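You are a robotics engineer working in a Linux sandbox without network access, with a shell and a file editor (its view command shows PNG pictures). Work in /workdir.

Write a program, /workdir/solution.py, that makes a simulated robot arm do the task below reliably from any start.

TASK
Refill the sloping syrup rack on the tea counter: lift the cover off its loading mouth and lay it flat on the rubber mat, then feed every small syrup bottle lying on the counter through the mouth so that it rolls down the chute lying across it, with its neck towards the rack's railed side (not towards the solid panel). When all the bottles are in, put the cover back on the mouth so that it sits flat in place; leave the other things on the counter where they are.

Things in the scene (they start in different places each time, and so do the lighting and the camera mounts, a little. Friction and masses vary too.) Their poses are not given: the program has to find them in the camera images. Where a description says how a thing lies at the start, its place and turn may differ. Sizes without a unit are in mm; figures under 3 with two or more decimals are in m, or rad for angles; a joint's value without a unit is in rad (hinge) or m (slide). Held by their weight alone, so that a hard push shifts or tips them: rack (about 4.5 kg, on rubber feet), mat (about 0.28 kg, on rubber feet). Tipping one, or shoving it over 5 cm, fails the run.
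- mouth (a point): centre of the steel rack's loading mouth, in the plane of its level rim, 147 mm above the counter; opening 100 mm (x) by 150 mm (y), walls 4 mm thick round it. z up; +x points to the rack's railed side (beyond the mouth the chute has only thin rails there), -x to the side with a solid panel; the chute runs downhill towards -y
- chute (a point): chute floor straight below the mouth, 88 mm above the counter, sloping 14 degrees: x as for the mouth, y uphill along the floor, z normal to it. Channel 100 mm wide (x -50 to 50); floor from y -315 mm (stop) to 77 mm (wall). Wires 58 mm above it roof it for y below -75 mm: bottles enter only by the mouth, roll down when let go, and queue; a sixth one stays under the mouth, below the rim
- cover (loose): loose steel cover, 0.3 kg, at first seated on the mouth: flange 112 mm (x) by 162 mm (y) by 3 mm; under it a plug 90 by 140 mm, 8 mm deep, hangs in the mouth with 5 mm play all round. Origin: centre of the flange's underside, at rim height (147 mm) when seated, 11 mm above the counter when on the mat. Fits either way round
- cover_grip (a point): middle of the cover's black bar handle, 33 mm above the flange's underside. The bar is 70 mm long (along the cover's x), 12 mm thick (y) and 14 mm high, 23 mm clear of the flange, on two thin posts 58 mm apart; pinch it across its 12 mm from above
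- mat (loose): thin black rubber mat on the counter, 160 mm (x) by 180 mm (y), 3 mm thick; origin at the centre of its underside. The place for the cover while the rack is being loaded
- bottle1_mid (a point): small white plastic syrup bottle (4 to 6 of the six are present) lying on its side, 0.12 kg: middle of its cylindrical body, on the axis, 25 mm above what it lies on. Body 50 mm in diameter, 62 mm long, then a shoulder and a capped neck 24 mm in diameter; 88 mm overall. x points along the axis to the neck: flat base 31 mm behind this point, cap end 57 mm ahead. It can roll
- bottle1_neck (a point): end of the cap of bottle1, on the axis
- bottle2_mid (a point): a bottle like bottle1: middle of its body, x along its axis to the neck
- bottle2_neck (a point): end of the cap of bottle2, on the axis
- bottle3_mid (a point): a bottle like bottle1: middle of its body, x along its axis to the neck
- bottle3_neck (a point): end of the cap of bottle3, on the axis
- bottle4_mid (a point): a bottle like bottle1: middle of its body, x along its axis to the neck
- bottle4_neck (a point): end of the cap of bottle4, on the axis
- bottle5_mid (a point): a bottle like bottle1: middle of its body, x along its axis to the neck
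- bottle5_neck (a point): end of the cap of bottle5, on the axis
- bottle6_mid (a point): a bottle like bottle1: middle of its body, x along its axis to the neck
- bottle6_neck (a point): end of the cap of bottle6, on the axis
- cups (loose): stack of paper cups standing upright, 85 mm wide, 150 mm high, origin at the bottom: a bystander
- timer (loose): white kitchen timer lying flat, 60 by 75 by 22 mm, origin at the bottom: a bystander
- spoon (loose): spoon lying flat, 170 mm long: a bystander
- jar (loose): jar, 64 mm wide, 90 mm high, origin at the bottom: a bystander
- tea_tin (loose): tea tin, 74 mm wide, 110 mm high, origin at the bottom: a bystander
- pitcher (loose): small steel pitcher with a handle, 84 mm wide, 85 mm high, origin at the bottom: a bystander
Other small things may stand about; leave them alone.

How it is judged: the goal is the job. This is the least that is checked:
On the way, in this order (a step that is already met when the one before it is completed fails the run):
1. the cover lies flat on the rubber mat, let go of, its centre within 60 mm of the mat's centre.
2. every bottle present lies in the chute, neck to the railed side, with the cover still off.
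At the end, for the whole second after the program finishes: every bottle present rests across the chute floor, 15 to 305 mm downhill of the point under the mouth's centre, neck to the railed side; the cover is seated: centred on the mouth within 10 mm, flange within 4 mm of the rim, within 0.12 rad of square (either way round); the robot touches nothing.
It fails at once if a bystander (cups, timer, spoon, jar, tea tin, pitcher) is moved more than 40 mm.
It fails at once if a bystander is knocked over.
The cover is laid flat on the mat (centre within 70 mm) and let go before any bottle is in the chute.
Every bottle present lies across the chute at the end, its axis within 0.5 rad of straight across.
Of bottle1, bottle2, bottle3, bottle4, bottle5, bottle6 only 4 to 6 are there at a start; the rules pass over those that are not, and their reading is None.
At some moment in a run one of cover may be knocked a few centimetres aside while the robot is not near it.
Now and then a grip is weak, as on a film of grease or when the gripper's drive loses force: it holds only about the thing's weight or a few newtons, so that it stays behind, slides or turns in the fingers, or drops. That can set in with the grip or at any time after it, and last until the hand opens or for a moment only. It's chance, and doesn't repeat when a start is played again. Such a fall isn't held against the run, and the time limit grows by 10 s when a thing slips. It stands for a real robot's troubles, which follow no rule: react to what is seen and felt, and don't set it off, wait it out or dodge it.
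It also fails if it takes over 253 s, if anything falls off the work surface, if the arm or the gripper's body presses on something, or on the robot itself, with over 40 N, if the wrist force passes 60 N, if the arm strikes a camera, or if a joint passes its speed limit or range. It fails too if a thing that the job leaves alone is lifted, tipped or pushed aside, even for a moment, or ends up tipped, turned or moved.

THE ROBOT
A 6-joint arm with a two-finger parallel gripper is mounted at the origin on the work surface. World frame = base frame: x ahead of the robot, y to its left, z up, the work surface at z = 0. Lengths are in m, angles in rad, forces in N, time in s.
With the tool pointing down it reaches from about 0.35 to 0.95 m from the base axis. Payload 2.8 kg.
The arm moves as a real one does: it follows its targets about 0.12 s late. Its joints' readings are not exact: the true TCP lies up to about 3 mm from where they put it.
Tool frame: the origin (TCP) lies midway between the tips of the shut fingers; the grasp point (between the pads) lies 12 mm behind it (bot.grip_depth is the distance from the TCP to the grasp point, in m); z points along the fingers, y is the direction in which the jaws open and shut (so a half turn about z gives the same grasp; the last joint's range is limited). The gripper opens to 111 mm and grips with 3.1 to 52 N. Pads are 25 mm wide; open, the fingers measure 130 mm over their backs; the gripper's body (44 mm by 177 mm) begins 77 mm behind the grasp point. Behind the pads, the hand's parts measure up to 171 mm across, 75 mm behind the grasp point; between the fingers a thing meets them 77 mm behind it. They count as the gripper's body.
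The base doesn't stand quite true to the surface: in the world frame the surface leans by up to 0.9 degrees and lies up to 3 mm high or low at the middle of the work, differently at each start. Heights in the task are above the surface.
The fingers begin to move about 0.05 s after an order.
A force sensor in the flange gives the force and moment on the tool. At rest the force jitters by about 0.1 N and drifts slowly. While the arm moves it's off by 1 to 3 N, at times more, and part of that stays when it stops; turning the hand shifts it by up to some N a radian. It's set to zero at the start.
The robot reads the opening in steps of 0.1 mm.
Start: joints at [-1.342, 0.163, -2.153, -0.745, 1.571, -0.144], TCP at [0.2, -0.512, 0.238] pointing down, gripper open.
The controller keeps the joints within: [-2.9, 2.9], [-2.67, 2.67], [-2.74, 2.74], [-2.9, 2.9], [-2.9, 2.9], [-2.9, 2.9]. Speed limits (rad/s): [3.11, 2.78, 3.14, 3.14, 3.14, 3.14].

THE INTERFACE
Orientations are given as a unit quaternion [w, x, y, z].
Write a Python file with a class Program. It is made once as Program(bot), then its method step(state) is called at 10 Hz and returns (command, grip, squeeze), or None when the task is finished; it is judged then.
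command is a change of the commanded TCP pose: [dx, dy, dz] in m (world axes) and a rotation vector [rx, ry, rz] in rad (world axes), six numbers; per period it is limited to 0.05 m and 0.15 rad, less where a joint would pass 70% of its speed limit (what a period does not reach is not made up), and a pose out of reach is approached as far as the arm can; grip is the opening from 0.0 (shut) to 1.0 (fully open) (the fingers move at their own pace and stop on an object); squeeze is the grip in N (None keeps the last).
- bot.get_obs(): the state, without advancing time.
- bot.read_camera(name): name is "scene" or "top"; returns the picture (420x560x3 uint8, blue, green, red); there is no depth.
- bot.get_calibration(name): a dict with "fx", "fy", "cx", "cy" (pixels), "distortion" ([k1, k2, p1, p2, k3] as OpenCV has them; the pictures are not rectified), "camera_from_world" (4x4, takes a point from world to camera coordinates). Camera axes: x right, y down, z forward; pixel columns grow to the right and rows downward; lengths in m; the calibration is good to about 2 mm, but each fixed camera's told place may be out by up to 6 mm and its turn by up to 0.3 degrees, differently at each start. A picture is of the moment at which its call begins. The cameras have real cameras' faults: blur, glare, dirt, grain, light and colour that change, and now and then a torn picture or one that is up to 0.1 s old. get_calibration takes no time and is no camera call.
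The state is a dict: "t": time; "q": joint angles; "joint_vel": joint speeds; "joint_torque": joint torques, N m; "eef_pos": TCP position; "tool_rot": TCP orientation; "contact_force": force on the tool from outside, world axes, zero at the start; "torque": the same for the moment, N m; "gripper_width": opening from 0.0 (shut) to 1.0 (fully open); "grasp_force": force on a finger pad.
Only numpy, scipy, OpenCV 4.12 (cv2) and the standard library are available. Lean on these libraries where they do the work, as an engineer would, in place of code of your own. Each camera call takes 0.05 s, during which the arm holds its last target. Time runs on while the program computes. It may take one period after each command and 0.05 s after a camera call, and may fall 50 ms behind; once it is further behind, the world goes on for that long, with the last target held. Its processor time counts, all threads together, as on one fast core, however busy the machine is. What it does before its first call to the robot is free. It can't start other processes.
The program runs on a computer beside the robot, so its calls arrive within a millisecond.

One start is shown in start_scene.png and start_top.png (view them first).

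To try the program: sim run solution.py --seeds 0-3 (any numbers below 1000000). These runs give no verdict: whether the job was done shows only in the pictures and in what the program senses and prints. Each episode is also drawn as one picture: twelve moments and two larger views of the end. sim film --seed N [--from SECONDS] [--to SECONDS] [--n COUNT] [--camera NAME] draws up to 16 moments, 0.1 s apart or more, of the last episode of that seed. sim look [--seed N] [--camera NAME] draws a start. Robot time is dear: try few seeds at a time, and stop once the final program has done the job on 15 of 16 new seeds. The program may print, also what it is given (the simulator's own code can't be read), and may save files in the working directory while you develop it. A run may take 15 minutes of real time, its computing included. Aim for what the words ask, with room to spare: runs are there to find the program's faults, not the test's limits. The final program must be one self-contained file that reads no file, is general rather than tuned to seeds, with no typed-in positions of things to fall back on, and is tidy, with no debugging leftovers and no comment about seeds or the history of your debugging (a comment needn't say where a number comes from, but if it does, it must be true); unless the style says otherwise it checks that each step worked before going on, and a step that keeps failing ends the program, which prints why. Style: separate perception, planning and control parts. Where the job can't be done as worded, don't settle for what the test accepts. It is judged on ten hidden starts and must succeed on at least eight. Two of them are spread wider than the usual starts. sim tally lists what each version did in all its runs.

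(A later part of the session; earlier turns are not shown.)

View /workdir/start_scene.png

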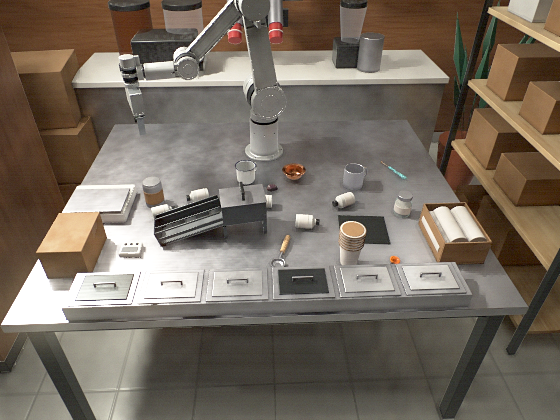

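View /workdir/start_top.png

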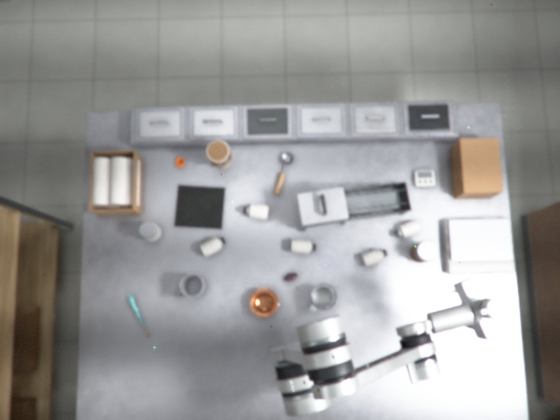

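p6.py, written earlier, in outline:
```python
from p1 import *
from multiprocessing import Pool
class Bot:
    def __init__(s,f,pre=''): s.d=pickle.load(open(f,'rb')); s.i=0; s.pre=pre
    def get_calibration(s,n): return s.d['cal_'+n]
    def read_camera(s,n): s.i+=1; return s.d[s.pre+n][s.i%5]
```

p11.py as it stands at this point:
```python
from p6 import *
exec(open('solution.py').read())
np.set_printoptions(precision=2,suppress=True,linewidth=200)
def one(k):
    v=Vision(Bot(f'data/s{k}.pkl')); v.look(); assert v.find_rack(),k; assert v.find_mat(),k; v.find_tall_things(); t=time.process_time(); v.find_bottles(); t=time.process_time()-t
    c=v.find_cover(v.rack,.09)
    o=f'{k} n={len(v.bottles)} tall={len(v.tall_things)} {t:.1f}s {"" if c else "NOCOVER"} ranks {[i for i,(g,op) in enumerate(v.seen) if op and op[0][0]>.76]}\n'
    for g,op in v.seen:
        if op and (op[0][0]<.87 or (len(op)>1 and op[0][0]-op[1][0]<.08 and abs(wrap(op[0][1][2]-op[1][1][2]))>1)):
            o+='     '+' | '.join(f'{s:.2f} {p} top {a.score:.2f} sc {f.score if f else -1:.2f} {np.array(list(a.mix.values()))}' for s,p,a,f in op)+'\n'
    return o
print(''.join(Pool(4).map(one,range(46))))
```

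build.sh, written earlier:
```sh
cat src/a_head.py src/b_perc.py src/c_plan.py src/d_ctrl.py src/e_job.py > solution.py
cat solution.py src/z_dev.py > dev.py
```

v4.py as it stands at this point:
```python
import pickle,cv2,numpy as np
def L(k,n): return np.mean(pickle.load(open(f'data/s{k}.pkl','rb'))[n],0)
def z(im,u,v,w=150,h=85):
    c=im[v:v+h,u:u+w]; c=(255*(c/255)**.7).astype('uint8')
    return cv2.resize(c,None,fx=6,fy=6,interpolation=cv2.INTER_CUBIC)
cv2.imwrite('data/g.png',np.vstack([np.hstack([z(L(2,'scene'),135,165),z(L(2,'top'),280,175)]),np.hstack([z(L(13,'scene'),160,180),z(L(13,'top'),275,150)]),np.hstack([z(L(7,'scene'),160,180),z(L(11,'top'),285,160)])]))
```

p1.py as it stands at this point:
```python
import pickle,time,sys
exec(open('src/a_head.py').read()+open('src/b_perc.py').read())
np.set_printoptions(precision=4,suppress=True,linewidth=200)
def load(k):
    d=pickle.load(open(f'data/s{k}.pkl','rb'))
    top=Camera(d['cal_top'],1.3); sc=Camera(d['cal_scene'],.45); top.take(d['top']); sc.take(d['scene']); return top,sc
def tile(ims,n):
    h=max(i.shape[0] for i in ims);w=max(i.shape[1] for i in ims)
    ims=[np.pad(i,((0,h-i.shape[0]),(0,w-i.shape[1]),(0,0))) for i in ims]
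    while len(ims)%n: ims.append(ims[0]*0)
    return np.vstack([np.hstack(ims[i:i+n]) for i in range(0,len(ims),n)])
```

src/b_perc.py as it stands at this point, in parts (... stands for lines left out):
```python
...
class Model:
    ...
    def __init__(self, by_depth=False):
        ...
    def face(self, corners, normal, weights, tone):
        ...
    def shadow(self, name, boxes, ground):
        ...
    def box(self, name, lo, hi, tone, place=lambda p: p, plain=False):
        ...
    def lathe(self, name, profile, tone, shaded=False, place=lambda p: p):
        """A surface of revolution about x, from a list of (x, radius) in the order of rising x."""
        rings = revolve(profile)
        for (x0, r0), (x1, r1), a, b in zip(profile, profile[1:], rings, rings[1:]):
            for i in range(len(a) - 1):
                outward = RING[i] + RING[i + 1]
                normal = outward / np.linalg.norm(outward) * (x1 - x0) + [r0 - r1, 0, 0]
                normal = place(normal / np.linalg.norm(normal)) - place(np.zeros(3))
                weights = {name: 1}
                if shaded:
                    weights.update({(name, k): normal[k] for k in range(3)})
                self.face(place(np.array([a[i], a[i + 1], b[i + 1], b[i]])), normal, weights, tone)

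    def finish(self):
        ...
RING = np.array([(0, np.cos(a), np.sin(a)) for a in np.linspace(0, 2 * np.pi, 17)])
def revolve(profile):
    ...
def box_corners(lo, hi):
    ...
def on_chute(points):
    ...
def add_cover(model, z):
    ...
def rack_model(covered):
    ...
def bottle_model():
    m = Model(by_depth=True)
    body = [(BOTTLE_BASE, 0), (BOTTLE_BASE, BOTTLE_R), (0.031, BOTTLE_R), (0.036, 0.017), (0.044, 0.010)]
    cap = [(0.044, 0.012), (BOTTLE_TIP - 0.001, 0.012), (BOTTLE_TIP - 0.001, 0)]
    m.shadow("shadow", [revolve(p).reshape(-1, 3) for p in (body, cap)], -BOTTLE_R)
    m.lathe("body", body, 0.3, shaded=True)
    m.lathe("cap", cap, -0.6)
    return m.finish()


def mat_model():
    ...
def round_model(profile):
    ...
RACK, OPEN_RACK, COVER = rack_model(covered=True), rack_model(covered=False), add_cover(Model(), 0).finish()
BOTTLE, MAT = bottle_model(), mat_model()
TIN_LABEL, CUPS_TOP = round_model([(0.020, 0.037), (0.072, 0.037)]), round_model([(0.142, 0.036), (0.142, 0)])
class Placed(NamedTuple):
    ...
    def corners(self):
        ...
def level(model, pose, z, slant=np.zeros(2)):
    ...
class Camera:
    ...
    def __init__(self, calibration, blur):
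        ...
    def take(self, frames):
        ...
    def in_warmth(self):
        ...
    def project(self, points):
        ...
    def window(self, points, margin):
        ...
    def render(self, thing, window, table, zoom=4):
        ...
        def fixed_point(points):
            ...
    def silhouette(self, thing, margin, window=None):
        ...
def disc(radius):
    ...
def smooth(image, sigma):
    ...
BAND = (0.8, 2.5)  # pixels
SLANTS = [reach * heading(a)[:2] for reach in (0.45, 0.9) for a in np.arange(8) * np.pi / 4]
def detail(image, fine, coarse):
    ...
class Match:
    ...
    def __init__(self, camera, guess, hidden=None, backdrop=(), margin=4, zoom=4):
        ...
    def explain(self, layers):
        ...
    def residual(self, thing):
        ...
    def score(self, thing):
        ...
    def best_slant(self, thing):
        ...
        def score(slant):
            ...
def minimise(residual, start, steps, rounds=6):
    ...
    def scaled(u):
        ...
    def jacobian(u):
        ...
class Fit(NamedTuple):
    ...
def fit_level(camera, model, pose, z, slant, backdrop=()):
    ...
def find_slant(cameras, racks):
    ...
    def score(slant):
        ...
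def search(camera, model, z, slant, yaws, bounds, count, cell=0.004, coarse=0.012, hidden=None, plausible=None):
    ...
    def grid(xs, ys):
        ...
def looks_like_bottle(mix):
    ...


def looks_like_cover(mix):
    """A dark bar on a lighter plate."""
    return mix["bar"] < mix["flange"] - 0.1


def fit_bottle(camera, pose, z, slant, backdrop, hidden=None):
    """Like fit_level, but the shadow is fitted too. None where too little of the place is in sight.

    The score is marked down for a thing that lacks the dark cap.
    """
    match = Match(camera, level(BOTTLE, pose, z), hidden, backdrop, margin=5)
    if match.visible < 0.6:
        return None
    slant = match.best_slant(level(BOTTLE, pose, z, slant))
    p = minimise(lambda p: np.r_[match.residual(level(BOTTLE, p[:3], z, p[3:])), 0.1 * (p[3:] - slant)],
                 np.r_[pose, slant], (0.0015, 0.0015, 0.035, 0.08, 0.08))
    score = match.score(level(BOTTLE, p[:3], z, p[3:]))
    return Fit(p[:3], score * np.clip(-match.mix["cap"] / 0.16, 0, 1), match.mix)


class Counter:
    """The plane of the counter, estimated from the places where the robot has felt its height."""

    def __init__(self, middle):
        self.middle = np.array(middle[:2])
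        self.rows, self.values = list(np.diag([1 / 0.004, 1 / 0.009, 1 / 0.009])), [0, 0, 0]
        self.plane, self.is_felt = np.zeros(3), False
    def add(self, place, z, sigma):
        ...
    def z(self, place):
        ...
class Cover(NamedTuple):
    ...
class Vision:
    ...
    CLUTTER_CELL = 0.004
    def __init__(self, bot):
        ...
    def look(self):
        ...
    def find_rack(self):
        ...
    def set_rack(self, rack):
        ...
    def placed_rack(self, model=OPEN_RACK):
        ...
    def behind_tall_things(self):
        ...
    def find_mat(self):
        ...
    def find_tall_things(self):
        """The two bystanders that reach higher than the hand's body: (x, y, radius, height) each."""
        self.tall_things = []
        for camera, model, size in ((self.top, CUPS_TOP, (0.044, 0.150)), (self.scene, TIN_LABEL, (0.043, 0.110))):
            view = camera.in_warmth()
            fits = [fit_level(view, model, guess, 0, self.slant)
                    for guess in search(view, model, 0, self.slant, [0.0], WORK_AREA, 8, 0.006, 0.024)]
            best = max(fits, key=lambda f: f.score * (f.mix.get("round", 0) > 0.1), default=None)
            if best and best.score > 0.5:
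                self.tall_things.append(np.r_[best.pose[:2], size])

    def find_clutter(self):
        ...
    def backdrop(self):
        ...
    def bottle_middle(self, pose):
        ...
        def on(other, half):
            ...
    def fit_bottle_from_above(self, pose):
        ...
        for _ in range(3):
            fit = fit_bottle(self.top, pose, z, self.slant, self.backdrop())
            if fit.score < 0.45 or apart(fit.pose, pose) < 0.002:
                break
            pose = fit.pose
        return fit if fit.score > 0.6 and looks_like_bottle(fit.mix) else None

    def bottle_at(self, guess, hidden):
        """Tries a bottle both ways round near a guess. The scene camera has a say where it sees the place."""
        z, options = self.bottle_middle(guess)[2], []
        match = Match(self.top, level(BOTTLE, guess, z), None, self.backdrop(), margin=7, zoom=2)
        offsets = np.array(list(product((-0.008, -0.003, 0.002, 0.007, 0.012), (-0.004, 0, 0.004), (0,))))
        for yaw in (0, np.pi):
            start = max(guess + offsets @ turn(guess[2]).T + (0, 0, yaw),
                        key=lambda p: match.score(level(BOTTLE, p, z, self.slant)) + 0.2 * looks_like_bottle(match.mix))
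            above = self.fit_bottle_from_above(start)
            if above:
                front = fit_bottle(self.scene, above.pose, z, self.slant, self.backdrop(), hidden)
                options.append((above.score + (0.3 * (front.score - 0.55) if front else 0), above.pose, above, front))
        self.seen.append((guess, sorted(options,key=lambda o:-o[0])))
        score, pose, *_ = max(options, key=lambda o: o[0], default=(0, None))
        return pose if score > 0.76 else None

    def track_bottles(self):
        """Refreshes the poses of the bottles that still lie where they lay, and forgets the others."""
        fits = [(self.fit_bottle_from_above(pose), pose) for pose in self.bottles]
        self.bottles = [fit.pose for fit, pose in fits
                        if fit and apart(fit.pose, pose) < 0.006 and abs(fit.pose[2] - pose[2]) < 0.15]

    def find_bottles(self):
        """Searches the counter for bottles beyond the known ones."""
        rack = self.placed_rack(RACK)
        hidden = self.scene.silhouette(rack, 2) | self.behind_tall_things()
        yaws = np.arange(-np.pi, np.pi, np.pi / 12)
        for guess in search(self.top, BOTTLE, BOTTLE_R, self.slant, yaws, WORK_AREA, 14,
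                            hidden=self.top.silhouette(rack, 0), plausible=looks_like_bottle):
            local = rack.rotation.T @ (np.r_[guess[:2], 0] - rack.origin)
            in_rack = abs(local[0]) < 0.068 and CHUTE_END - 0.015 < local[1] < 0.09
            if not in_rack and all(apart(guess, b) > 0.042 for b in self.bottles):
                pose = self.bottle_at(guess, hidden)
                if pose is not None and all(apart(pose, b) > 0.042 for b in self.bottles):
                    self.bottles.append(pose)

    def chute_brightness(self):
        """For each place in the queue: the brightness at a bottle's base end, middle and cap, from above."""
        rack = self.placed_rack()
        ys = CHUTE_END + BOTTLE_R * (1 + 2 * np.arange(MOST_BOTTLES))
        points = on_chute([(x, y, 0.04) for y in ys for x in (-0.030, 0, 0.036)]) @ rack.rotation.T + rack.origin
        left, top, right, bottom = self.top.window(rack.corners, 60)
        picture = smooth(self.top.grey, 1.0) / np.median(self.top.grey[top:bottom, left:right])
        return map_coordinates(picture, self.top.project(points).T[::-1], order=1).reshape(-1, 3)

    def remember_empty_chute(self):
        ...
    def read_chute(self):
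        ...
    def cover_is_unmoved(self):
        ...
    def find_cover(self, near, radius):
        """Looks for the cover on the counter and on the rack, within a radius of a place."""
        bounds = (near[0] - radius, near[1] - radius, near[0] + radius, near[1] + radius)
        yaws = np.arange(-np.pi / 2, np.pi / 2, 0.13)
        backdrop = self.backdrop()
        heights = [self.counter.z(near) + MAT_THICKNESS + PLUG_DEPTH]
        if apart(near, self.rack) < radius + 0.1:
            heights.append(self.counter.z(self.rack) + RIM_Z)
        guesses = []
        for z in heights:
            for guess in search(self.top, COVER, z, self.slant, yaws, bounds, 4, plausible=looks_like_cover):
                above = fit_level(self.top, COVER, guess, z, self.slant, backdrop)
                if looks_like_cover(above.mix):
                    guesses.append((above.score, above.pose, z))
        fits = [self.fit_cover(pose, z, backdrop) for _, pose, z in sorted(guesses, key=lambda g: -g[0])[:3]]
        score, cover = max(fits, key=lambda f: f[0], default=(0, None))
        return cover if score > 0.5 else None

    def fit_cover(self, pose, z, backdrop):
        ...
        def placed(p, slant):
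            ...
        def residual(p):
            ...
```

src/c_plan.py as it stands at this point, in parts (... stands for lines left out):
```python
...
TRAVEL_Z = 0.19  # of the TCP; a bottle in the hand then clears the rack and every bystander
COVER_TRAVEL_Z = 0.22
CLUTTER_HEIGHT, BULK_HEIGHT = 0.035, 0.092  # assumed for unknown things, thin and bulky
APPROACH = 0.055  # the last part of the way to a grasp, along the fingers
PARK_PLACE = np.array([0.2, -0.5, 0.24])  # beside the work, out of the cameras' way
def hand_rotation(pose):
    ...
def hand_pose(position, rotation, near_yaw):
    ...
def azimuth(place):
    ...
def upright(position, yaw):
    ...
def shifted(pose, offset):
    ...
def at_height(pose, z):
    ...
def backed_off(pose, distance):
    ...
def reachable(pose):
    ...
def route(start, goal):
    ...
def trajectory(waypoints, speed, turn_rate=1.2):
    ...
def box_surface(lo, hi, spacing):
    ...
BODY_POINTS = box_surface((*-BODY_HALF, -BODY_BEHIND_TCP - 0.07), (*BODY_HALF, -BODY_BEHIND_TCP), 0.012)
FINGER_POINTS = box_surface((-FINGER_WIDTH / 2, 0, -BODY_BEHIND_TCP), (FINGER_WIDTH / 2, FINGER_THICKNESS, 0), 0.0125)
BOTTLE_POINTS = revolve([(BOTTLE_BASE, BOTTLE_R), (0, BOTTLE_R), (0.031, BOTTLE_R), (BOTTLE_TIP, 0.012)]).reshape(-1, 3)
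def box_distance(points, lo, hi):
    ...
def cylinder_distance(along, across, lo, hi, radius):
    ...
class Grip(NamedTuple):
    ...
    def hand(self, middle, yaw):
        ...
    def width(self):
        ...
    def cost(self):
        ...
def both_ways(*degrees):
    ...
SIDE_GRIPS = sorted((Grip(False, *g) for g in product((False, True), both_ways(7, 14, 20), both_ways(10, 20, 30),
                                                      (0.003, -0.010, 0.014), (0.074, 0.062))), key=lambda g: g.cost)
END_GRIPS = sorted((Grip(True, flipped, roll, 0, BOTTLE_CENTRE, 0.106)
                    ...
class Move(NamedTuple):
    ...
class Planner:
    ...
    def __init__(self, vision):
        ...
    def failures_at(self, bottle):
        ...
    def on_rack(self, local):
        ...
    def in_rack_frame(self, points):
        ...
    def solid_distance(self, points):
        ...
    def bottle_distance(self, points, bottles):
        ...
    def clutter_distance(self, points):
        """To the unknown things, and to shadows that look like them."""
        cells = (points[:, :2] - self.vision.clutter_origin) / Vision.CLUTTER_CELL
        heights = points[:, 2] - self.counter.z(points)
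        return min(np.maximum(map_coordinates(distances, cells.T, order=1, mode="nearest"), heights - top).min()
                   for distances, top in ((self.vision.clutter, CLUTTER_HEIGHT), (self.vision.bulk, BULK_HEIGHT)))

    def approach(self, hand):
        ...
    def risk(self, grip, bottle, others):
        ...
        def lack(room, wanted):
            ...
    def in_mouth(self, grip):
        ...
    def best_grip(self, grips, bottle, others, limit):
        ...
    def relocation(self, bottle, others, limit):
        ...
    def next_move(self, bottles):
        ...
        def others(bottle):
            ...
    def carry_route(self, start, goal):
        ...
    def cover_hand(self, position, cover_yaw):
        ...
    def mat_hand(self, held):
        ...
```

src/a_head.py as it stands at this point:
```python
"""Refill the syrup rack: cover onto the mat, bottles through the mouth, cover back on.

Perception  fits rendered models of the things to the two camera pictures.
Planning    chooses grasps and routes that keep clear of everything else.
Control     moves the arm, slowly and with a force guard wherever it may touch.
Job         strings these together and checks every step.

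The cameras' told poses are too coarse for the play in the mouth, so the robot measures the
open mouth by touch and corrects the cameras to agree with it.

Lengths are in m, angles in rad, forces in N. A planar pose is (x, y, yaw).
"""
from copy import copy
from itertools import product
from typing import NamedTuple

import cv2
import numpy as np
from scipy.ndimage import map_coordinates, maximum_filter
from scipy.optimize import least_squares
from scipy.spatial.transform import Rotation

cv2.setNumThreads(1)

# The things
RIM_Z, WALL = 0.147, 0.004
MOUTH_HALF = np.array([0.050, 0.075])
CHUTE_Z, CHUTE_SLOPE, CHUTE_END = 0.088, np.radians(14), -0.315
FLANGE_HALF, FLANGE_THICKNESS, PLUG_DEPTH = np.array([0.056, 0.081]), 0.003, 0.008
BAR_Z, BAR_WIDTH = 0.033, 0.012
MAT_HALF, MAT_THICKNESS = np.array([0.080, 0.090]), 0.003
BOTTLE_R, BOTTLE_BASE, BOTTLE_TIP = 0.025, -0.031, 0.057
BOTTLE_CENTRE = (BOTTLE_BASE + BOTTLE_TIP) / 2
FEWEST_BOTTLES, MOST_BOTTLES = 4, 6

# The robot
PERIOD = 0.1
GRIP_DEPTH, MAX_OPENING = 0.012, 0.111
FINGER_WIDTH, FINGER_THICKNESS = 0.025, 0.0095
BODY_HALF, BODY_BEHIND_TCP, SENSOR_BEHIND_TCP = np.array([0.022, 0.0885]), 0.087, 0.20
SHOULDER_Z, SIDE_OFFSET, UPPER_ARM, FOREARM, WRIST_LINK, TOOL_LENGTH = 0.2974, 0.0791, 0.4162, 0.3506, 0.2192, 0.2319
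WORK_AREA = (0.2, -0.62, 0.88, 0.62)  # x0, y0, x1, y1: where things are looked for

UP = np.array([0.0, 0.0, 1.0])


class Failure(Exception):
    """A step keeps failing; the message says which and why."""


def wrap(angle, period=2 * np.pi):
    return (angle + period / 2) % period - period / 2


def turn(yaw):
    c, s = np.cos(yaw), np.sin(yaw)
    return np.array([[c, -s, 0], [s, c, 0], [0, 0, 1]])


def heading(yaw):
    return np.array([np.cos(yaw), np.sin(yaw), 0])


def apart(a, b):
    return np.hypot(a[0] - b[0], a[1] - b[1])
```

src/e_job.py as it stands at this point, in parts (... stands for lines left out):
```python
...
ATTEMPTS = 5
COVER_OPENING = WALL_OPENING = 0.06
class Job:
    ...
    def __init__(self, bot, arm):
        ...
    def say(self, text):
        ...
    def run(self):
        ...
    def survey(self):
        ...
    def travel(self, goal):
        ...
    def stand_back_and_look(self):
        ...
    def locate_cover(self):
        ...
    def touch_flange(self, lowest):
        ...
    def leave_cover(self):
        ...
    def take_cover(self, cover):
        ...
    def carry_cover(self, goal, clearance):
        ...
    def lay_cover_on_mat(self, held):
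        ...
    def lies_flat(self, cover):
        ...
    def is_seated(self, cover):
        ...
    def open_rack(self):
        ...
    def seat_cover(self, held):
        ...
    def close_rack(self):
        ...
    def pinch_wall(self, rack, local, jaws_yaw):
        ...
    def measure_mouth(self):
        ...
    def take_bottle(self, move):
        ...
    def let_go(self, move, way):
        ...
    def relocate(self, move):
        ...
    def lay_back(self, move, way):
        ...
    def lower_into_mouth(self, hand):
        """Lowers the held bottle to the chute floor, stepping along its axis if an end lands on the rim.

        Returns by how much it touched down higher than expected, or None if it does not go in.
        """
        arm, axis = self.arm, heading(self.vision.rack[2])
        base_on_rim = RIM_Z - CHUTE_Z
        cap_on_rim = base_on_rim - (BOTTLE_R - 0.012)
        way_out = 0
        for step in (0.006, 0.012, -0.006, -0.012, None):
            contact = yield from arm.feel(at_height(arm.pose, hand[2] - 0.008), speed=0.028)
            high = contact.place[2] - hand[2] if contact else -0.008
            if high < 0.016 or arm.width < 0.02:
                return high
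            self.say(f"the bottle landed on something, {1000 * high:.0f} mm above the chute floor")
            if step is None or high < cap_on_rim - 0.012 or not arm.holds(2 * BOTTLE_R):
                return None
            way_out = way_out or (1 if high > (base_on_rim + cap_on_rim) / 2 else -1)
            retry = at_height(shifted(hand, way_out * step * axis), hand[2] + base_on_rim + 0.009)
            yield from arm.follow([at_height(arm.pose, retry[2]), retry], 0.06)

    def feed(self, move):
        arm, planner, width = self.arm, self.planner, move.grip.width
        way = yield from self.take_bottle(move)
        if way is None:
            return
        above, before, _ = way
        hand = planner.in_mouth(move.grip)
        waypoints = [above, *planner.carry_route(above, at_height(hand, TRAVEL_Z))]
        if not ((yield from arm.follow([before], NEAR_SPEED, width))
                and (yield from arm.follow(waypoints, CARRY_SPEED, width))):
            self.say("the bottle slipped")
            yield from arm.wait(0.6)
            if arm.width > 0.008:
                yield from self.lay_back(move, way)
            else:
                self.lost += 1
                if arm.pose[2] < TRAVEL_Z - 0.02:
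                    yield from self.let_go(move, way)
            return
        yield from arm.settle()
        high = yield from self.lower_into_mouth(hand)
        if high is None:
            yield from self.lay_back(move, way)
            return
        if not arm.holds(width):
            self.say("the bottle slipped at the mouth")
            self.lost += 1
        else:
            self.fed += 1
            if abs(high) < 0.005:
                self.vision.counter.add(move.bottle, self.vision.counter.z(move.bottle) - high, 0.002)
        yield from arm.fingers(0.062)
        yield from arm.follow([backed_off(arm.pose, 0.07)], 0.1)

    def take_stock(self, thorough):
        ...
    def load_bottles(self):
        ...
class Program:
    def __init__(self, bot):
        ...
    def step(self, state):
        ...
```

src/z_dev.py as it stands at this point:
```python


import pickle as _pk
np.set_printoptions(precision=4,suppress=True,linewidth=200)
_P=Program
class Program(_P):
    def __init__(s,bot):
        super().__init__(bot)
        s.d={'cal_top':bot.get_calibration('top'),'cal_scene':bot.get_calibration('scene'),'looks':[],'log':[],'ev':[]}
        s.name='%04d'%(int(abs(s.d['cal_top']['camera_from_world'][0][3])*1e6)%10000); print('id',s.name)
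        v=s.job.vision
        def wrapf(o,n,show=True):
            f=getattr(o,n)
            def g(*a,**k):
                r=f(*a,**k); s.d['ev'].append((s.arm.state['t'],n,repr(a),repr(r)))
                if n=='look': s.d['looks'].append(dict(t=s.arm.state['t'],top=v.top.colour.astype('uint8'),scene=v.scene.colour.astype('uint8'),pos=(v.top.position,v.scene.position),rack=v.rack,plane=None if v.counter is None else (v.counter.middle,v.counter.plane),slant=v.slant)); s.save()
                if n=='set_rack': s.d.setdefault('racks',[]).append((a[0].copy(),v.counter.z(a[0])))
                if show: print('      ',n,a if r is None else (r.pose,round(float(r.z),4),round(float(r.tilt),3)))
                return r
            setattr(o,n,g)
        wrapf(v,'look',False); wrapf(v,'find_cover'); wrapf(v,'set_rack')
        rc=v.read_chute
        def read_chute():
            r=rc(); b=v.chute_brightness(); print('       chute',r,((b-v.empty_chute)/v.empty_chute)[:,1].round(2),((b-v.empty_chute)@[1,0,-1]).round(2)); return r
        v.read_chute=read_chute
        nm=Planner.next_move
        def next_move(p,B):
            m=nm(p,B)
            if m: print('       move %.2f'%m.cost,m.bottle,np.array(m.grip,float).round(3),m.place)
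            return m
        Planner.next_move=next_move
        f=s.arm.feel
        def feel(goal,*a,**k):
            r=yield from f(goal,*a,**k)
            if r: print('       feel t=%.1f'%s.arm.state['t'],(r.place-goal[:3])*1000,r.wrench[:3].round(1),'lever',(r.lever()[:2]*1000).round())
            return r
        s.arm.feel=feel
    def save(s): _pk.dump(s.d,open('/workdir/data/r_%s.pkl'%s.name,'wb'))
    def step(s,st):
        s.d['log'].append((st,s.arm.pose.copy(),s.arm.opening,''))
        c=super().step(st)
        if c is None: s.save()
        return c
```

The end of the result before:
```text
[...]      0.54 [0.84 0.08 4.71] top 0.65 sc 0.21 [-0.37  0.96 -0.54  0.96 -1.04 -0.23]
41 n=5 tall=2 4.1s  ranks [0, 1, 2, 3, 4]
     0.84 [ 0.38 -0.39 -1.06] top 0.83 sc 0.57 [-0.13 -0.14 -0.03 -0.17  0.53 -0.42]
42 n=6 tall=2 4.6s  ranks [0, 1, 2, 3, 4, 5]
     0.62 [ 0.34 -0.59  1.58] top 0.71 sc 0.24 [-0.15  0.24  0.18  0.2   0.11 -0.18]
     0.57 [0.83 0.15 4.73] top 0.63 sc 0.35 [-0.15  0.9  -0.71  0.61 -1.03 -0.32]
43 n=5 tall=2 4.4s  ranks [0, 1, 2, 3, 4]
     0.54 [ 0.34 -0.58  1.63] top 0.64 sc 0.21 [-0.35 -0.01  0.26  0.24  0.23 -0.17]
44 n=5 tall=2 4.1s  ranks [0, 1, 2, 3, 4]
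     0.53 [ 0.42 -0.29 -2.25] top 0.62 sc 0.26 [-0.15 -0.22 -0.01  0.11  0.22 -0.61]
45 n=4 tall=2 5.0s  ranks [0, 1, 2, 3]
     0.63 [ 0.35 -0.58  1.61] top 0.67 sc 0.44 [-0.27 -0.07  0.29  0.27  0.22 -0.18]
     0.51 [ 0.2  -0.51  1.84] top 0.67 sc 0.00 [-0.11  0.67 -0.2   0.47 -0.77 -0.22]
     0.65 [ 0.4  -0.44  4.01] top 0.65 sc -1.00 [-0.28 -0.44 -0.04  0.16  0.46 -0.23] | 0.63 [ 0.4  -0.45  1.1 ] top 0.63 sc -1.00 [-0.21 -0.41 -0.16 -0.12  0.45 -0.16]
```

```bash
cd /workdir; export OMP_NUM_THREADS=1; cat > p12.py <<'E'
from p6 import *
exec(open('solution.py').read())
np.set_printoptions(precision=2,suppress=True,linewidth=200)
ims=[]
for k in(20,35,4,11):
    v=Vision(Bot(f'data/s{k}.pkl')); v.look(); view=v.scene.in_warmth()
    ims+=[cv2.resize(a[140:260,60:260].astype('uint8'),None,fx=4,fy=4) for a in(view.colour,np.dstack([view.grey]*3))]
cv2.imwrite('data/g.png',tile(ims,2))
E
python3 p12.py
```

View /workdir/data/g.png

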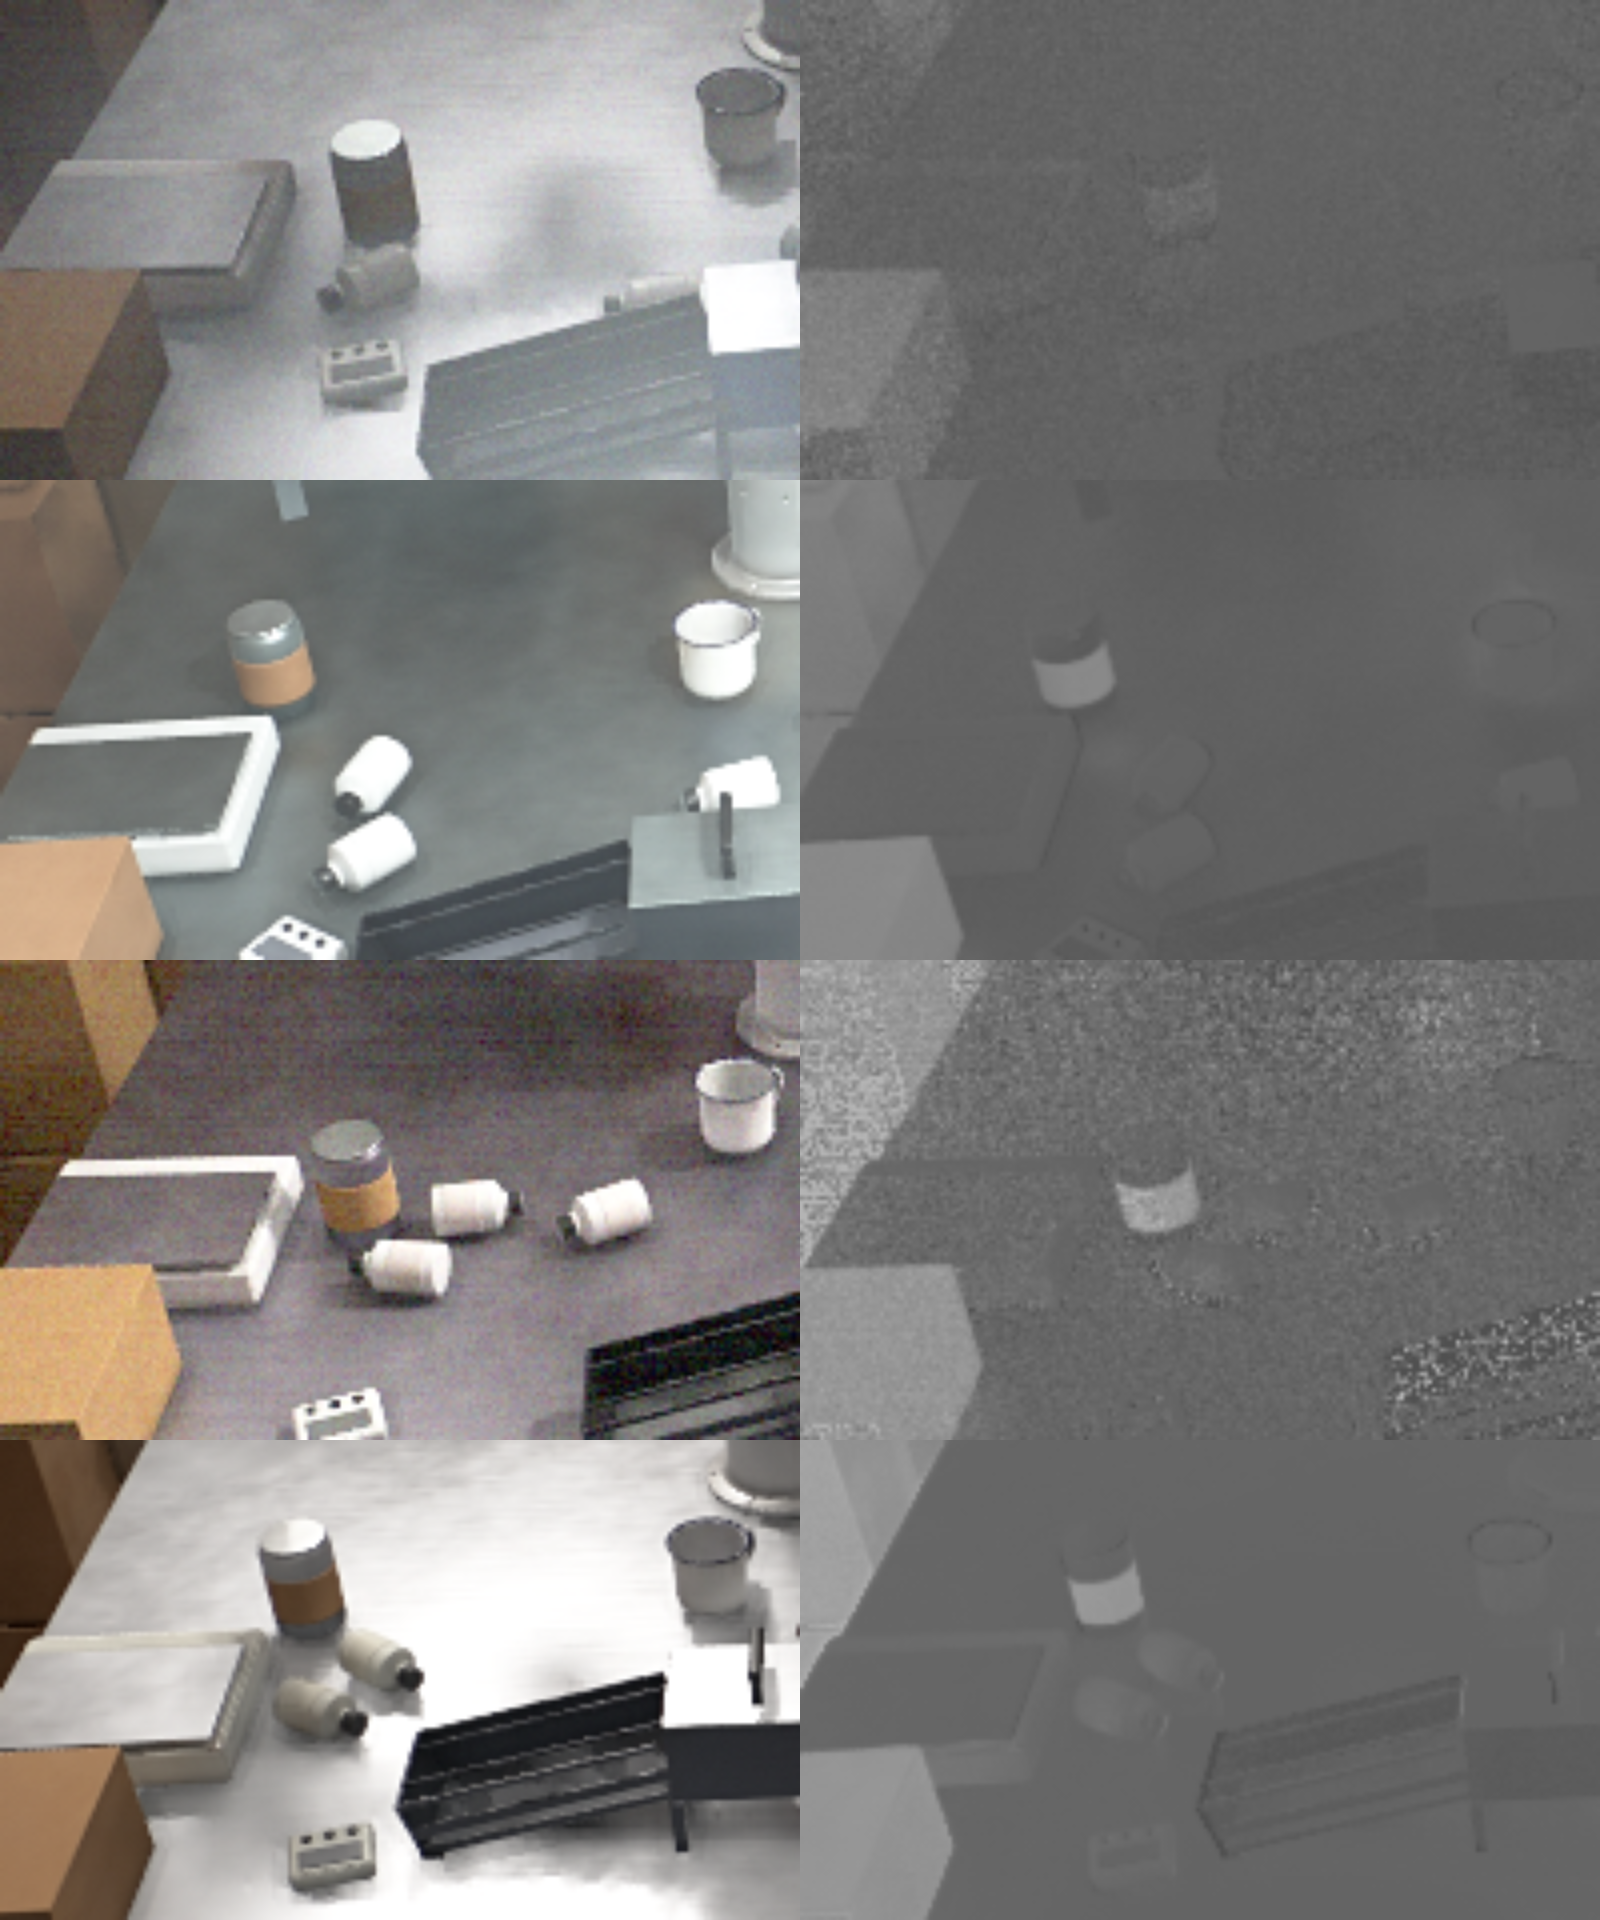

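```bash
cd /workdir; export OMP_NUM_THREADS=1; python3 - <<'E'
def rep(a,b,n=1):
    global s
    assert s.count(a)>=1,a
    s=s.replace(a,b)
s=open('src/b_perc.py').read()
rep('''                    weights.update({(name, k): normal[k] for k in range(3)})
''','''                    weights.update({(name, k): normal[k] for k in range(3)})
                    weights[name, "half"] = np.sign(x0 + x1) / 2
''')
rep('''        """A surface of revolution about x, from a list of (x, radius) in the order of rising x."""''','''        """A surface of revolution about x, from a list of (x, radius) in the order of rising x.

        A shaded one has channels for the parts of its normal, and for a shadow over one half.
        """''')
rep('''    body = [(BOTTLE_BASE, 0), (BOTTLE_BASE, BOTTLE_R), (0.031, BOTTLE_R), (0.036, 0.017), (0.044, 0.010)]''',
'''    body = [(BOTTLE_BASE, 0), *((x, BOTTLE_R) for x in (BOTTLE_BASE, 0, 0.031)), (0.036, 0.017), (0.044, 0.010)]''')
a=s.index('def fit_bottle('); b=s.index('class Counter')
s=s[:a]+'''def fit_bottle(camera, pose, z, slant, backdrop, hidden=None):
    """Like fit_level, but the shadow is fitted too."""
    match = Match(camera, level(BOTTLE, pose, z), hidden, backdrop, margin=5)
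    slant = match.best_slant(level(BOTTLE, pose, z, slant))
    p = minimise(lambda p: np.r_[match.residual(level(BOTTLE, p[:3], z, p[3:])), 0.1 * (p[3:] - slant)],
                 np.r_[pose, slant], (0.0015, 0.0015, 0.035, 0.08, 0.08))
    score = match.score(level(BOTTLE, p[:3], z, p[3:]))
    return Fit(p[:3], score, match.mix)


'''+s[b:]
a=s.index('    def bottle_at'); b=s.index('    def track_bottles')
s=s[:a]+'''    def bottle_at(self, guess, hidden):
        """Tries a bottle both ways round near a guess. The scene camera has a say where it sees both ends."""
        z, options = self.bottle_middle(guess)[2], []
        in_sight = all(Match(self.scene, level(BOTTLE, guess + (0, 0, yaw), z), hidden, margin=1).visible > 0.93
                       for yaw in (0, np.pi))
        match = Match(self.top, level(BOTTLE, guess, z), None, self.backdrop(), margin=7, zoom=2)

        def promise(pose):
            return match.score(level(BOTTLE, pose, z, self.slant)) + 0.2 * looks_like_bottle(match.mix)

        offsets = np.array(list(product((-0.008, -0.003, 0.002, 0.007, 0.012), (-0.004, 0, 0.004), (0,))))
        for yaw in (0, np.pi):
            above = self.fit_bottle_from_above(max(guess + offsets @ turn(guess[2]).T + (0, 0, yaw), key=promise))
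            if above:
                score, darkness = above.score, -above.mix["cap"]
                front = None
                if in_sight:
                    front = fit_bottle(self.scene, above.pose, z, self.slant, self.backdrop(), hidden)
                    score += 0.3 * (front.score * (front.mix["cap"] < front.mix["body"] or front.mix["cap"] < -0.1)
                                    - 0.55)
                options.append((score + 0.25 * darkness, score, above.pose, above, front))
        self.seen.append((guess, sorted(options,key=lambda o:-o[0])))
        _, score, pose, *_ = max(options, key=lambda o: o[0], default=(0, 0, None))
        return pose if score > 0.72 else None

'''+s[b:]
rep('''            if not in_rack and all(apart(guess, b) > 0.042 for b in self.bottles):''','''            in_tall_thing = any(apart(guess, thing) < thing[2] + 0.008 for thing in self.tall_things)
            if not in_rack and not in_tall_thing and all(apart(guess, b) > 0.042 for b in self.bottles):''')
rep("return cover if score > 0.5 else None","self.last = fits\n        return cover if score > 0.3 else None")
rep('''    def chute_brightness(self):''','''    def neck_in_hand(self, middle, yaw):
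        """Takes new scene pictures of a bottle held up. Returns the fit's score each way round."""
        view = copy(self.scene)
        view.take([self.bot.read_camera("scene") for _ in range(3)])
        out = []
        for flip in (0, 1):
            pose = np.r_[middle[:2] + 0.007 * flip * heading(yaw)[:2], yaw + np.pi * flip]
            out.append(fit_level(view, BOTTLE, pose, middle[2], self.slant))
        self.held_view = view
        return out

    def chute_brightness(self):''')
open('src/b_perc.py','w').write(s)
s=open('src/c_plan.py').read()
rep('''        return min(np.maximum(map''','''        bulk_height = BULK_HEIGHT if len(self.vision.tall_things) == 2 else TIN_HEIGHT
        return min(np.maximum(map''')
rep("(self.vision.bulk, BULK_HEIGHT)","(self.vision.bulk, bulk_height)")
open('src/c_plan.py','w').write(s)
s=open('src/a_head.py').read()
rep("FEWEST_BOTTLES, MOST","CUPS_HEIGHT, TIN_HEIGHT = 0.150, 0.110\nFEWEST_BOTTLES, MOST")
open('src/a_head.py','w').write(s)
s=open('src/b_perc.py').read()
rep('''        for camera, model, size in ((self.top, CUPS_TOP, (0.044, 0.150)), (self.scene, TIN_LABEL, (0.043, 0.110))):''','''        for camera, model, height in ((self.top, CUPS_TOP, CUPS_HEIGHT), (self.scene, TIN_LABEL, TIN_HEIGHT)):''')
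rep("np.r_[best.pose[:2], size]","np.r_[best.pose[:2], 0.044, height]")
open('src/b_perc.py','w').write(s)
s=open('src/e_job.py').read()
rep('''        high = yield from self.lower_into_mouth(hand)
''','''        self.vision.neck_in_hand(planner.on_rack([-BOTTLE_CENTRE, 0, CHUTE_Z + BOTTLE_R / np.cos(CHUTE_SLOPE)]) + arm.position - hand[:3], self.vision.rack[2])
        high = yield from self.lower_into_mouth(hand)
''')
rep("high < 0.016","high < 0.010")
open('src/e_job.py','w').write(s)
s=open('src/z_dev.py').read()
rep("        nm=Planner","""        nh=v.neck_in_hand
        def neck(m,y):
            r=nh(m,y); s.d.setdefault('held',[]).append((m,y,v.held_view.colour.astype('uint8'),v.scene.position)); return r
        v.neck_in_hand=neck
        nm=Planner""")
open('src/z_dev.py','w').write(s)
E
sh build.sh; python3 - <<'E'
s=open('p11.py').read()
a=s.index("    o=f'{k} n"); b=s.index("    return o")
s=s[:a]+'''    o=f'{k} n={len(v.bottles)} tall={len(v.tall_things)} {t:.1f}s {np.array(sorted(f[0] for f in v.last))} {v.last and apart(max(v.last,key=lambda f:f[0])[1].pose,v.rack):.3f}\\n'
    for g,op in v.seen:
        if op and (.62<op[0][1]<.85 or (op[0][1]>.7 and len(op)>1 and op[0][0]-op[1][0]<.1 and abs(wrap(op[0][2][2]-op[1][2][2]))>1)):
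            o+='     '+' | '.join(f'{r:.2f} {s:.2f} {p} top {a.score:.2f} sc {f.score if f else -1:.2f} {np.array(list(a.mix.values()))}' for r,s,p,a,f in op)+'\\n'
'''+s[b:]
open('p11.py','w').write(s)
E
python3 p11.py
```

```text
0 n=4 tall=2 4.7s [-0.44  0.3   0.56] 0.001
     0.78 0.71 [ 0.74  0.14 -1.91] top 0.71 sc -1.00 [-4.77 -0.17  1.22  0.01  0.15 -0.17 -0.25]
1 n=6 tall=2 6.0s [0.17 0.25 0.39] 0.001
     0.97 0.81 [0.48 0.21 0.3 ] top 0.81 sc -1.00 [-0.28 -0.27  0.03 -0.06  0.52 -0.03 -0.63] | 0.76 0.65 [0.49 0.2  3.51] top 0.65 sc -1.00 [-0.36 -0.26  0.11 -0.19  0.58 -0.07 -0.46]
2 n=5 tall=2 5.0s [-0.09  0.24  0.41] 0.000
3 n=4 tall=2 5.2s [0.05 0.31 0.54] 0.000
     0.66 0.63 [0.71 0.07 1.47] top 0.71 sc 0.27 [-1.72 -0.1   1.05 -0.04  0.05 -0.07 -0.11]
4 n=4 tall=2 4.4s [-0.    0.32  0.54] 0.000
5 n=6 tall=2 4.9s [-0.06  0.36  0.67] 0.001
6 n=6 tall=2 5.4s [0.09 0.34 0.43] 0.000
     1.05 0.89 [ 0.47 -0.08  1.77] top 0.89 sc -1.00 [-0.12 -0.75  0.34  0.01  1.48 -0.   -0.66] | 0.96 0.81 [ 0.47 -0.07  4.92] top 0.81 sc -1.00 [-0.21 -0.83  0.79 -0.29  1.3   0.06 -0.61]
     0.71 0.64 [ 0.34 -0.58  1.6 ] top 0.64 sc -1.00 [-0.28 -0.95  0.69 -0.3   1.29  0.06 -0.27]
7 n=4 tall=2 4.5s [0.   0.35 0.63] 0.001
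     0.69 0.65 [ 0.34 -0.58  1.55] top 0.65 sc -1.00 [-0.12  0.19  0.23  0.25  0.08  0.15 -0.15]
8 n=6 tall=2 5.1s [0.05 0.38 0.67] 0.000
9 n=5 tall=2 5.6s [-0.17  0.26  0.56] 0.001
     0.70 0.65 [0.37 0.02 3.15] top 0.65 sc -1.00 [-0.17 -0.03 -0.6   0.04 -0.02  0.01 -0.2 ]
10 n=4 tall=2 5.4s [0.15 0.31 0.5 ] 0.002
     0.74 0.69 [ 0.26 -0.61  1.87] top 0.65 sc 0.69 [-0.17  0.24 -0.65 -0.07  0.12  0.02 -0.23]
11 n=5 tall=2 4.4s [0.09 0.39 0.63] 0.000
12 n=5 tall=2 4.2s [0.07 0.35 0.64] 0.001
13 n=4 tall=2 6.1s [0.07 0.34 0.54] 0.000
14 n=5 tall=2 5.4s [0.05 0.21 0.49] 0.001
15 n=5 tall=2 4.2s [-0.19  0.35  0.59] 0.000
16 n=5 tall=2 5.1s [-0.11  0.27  0.38] 0.001
17 n=6 tall=2 5.3s [-0.1   0.36  0.57] 0.000
18 n=5 tall=2 5.1s [-0.03  0.3   0.61] 0.001
19 n=4 tall=2 5.4s [-0.05  0.39  0.66] 0.001
     0.91 0.80 [ 0.39 -0.44 -1.51] top 0.80 sc -1.00 [-0.29 -0.1   0.2  -0.23  0.6  -0.16 -0.45] | 0.72 0.67 [ 0.39 -0.46  1.63] top 0.67 sc -1.00 [-1.75 -0.18  0.45  0.16  0.64  0.2  -0.2 ]
     0.68 0.63 [ 0.36 -0.56  0.14] top 0.66 sc 0.45 [-0.38 -0.62  0.15 -0.14  0.7  -0.15 -0.21] | 0.59 0.56 [ 0.36 -0.56 -3.13] top 0.72 sc 0.22 [-0.34 -0.58  0.31  0.24  0.57  0.11 -0.13]
20 n=4 tall=1 4.6s [0.16 0.4  0.76] 0.000
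21 n=6 tall=2 4.4s [0.17 0.36 0.58] 0.000
22 n=6 tall=2 5.2s [0.03 0.3  0.58] 0.001
23 n=6 tall=2 5.1s [-0.28  0.31  0.53] 0.003
24 n=4 tall=2 5.0s [-0.03  0.33  0.5 ] 0.001
     0.70 0.65 [ 0.72  0.27 -1.54] top 0.73 sc 0.25 [-1.98 -0.09  1.13  0.03  0.06 -0.1  -0.22]
     0.76 0.63 [ 0.46 -0.51 -2.93] top 0.63 sc -1.00 [-0.44 -0.4  -0.05 -0.33  0.03 -0.06 -0.53]
25 n=6 tall=2 4.9s [-0.75  0.32  0.55] 0.000
26 n=4 tall=2 4.9s [0.12 0.35 0.61] 0.001
27 n=4 tall=2 5.1s [-0.02  0.3   0.58] 0.002
28 n=4 tall=2 4.7s [-0.74  0.41  0.55] 0.001
29 n=5 tall=2 6.0s [0.25 0.36 0.6 ] 0.000
30 n=4 tall=2 4.9s [0.   0.36 0.58] 0.002
31 n=4 tall=2 5.3s [-0.    0.33  0.67] 0.001
32 n=4 tall=2 4.5s [0.05 0.12 0.64] 0.000
33 n=5 tall=2 5.2s [-0.06  0.37  0.48] 0.001
     0.88 0.79 [ 0.53  0.29 -1.77] top 0.79 sc -1.00 [-0.2  -0.13  0.27 -0.02  0.56  0.04 -0.35] | 0.85 0.76 [0.53 0.29 1.39] top 0.76 sc -1.00 [-0.34 -0.01 -0.2   0.14  0.39  0.03 -0.35]
     0.89 0.77 [0.56 0.18 1.98] top 0.77 sc -1.00 [-0.34 -0.24 -0.34  0.08  0.59  0.28 -0.5 ] | 0.80 0.72 [0.56 0.18 4.96] top 0.72 sc -1.00 [-0.25 -0.31 -0.01  0.07  0.54 -0.34 -0.28]
     0.74 0.68 [ 0.28 -0.06 -3.09] top 0.68 sc -1.00 [-0.28 -0.51  0.2  -0.31  0.68  0.46 -0.22]
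34 n=6 tall=2 5.2s [0.29 0.3  0.51] 0.001
35 n=5 tall=1 5.8s [0.14 0.29 0.45] 0.001
36 n=4 tall=2 5.0s [0.2  0.38 0.51] 0.000
     0.99 0.84 [ 0.43 -0.4  -0.02] top 0.84 sc -1.00 [-0.24 -0.26 -0.19 -0.14  0.47 -0.02 -0.6 ]
     0.68 0.65 [ 0.36 -0.56  0.09] top 0.67 sc 0.49 [-0.35 -0.63  0.21 -0.2   0.7  -0.11 -0.11] | 0.50 0.46 [ 0.37 -0.56 -3.16] top 0.63 sc 0.45 [-0.26 -0.69  0.26  0.35  0.68 -0.02 -0.13]
37 n=6 tall=2 5.0s [0.04 0.32 0.48] 0.001
38 n=4 tall=2 5.1s [0.15 0.37 0.68] 0.000
39 n=4 tall=2 5.5s [0.04 0.21 0.65] 0.001
40 n=6 tall=2 4.9s [-0.37  0.33  0.49] 0.001
     0.99 0.89 [ 0.44 -0.16  1.27] top 0.89 sc -1.00 [-0.09 -0.06 -0.03  0.01  0.66 -0.09 -0.4 ] | 0.94 0.85 [ 0.44 -0.15  4.47] top 0.85 sc -1.00 [-0.2  -0.02  0.48 -0.01  0.38  0.07 -0.35]
     0.96 0.85 [ 0.44 -0.02  0.27] top 0.85 sc -1.00 [-0.24 -0.01 -0.5   0.23  0.41 -0.04 -0.47] | 0.80 0.74 [ 0.45 -0.01  3.38] top 0.74 sc -1.00 [-0.34  0.07  0.33 -0.15  0.27  0.06 -0.23]
41 n=5 tall=2 4.6s [0.03 0.38 0.64] 0.000
     0.94 0.84 [ 0.38 -0.39 -1.07] top 0.84 sc -1.00 [-0.14 -0.15 -0.04 -0.18  0.53  0.05 -0.41]
42 n=6 tall=2 4.6s [0.13 0.32 0.6 ] 0.000
     0.71 0.67 [ 0.34 -0.59  1.58] top 0.71 sc 0.42 [-0.14  0.24  0.16  0.19  0.13  0.09 -0.16]
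     0.73 0.64 [0.83 0.15 4.72] top 0.64 sc -1.00 [-0.17  0.91 -0.68  0.62 -1.04 -0.12 -0.34]
43 n=5 tall=2 4.8s [0.   0.27 0.56] 0.001
44 n=5 tall=2 5.2s [0.06 0.28 0.53] 0.001
45 n=4 tall=2 5.5s [0.22 0.3  0.65] 0.000
     0.68 0.64 [ 0.35 -0.58  1.62] top 0.65 sc 0.52 [-0.28 -0.1   0.3   0.26  0.27  0.06 -0.16]
     0.79 0.66 [0.83 0.24 4.69] top 0.66 sc -1.00 [-0.4   0.14 -0.32  0.37 -0.5  -0.13 -0.51]
     0.73 0.67 [ 0.2  -0.51  1.87] top 0.67 sc -1.00 [-0.17  0.63 -0.18  0.48 -0.74  0.11 -0.24]
```

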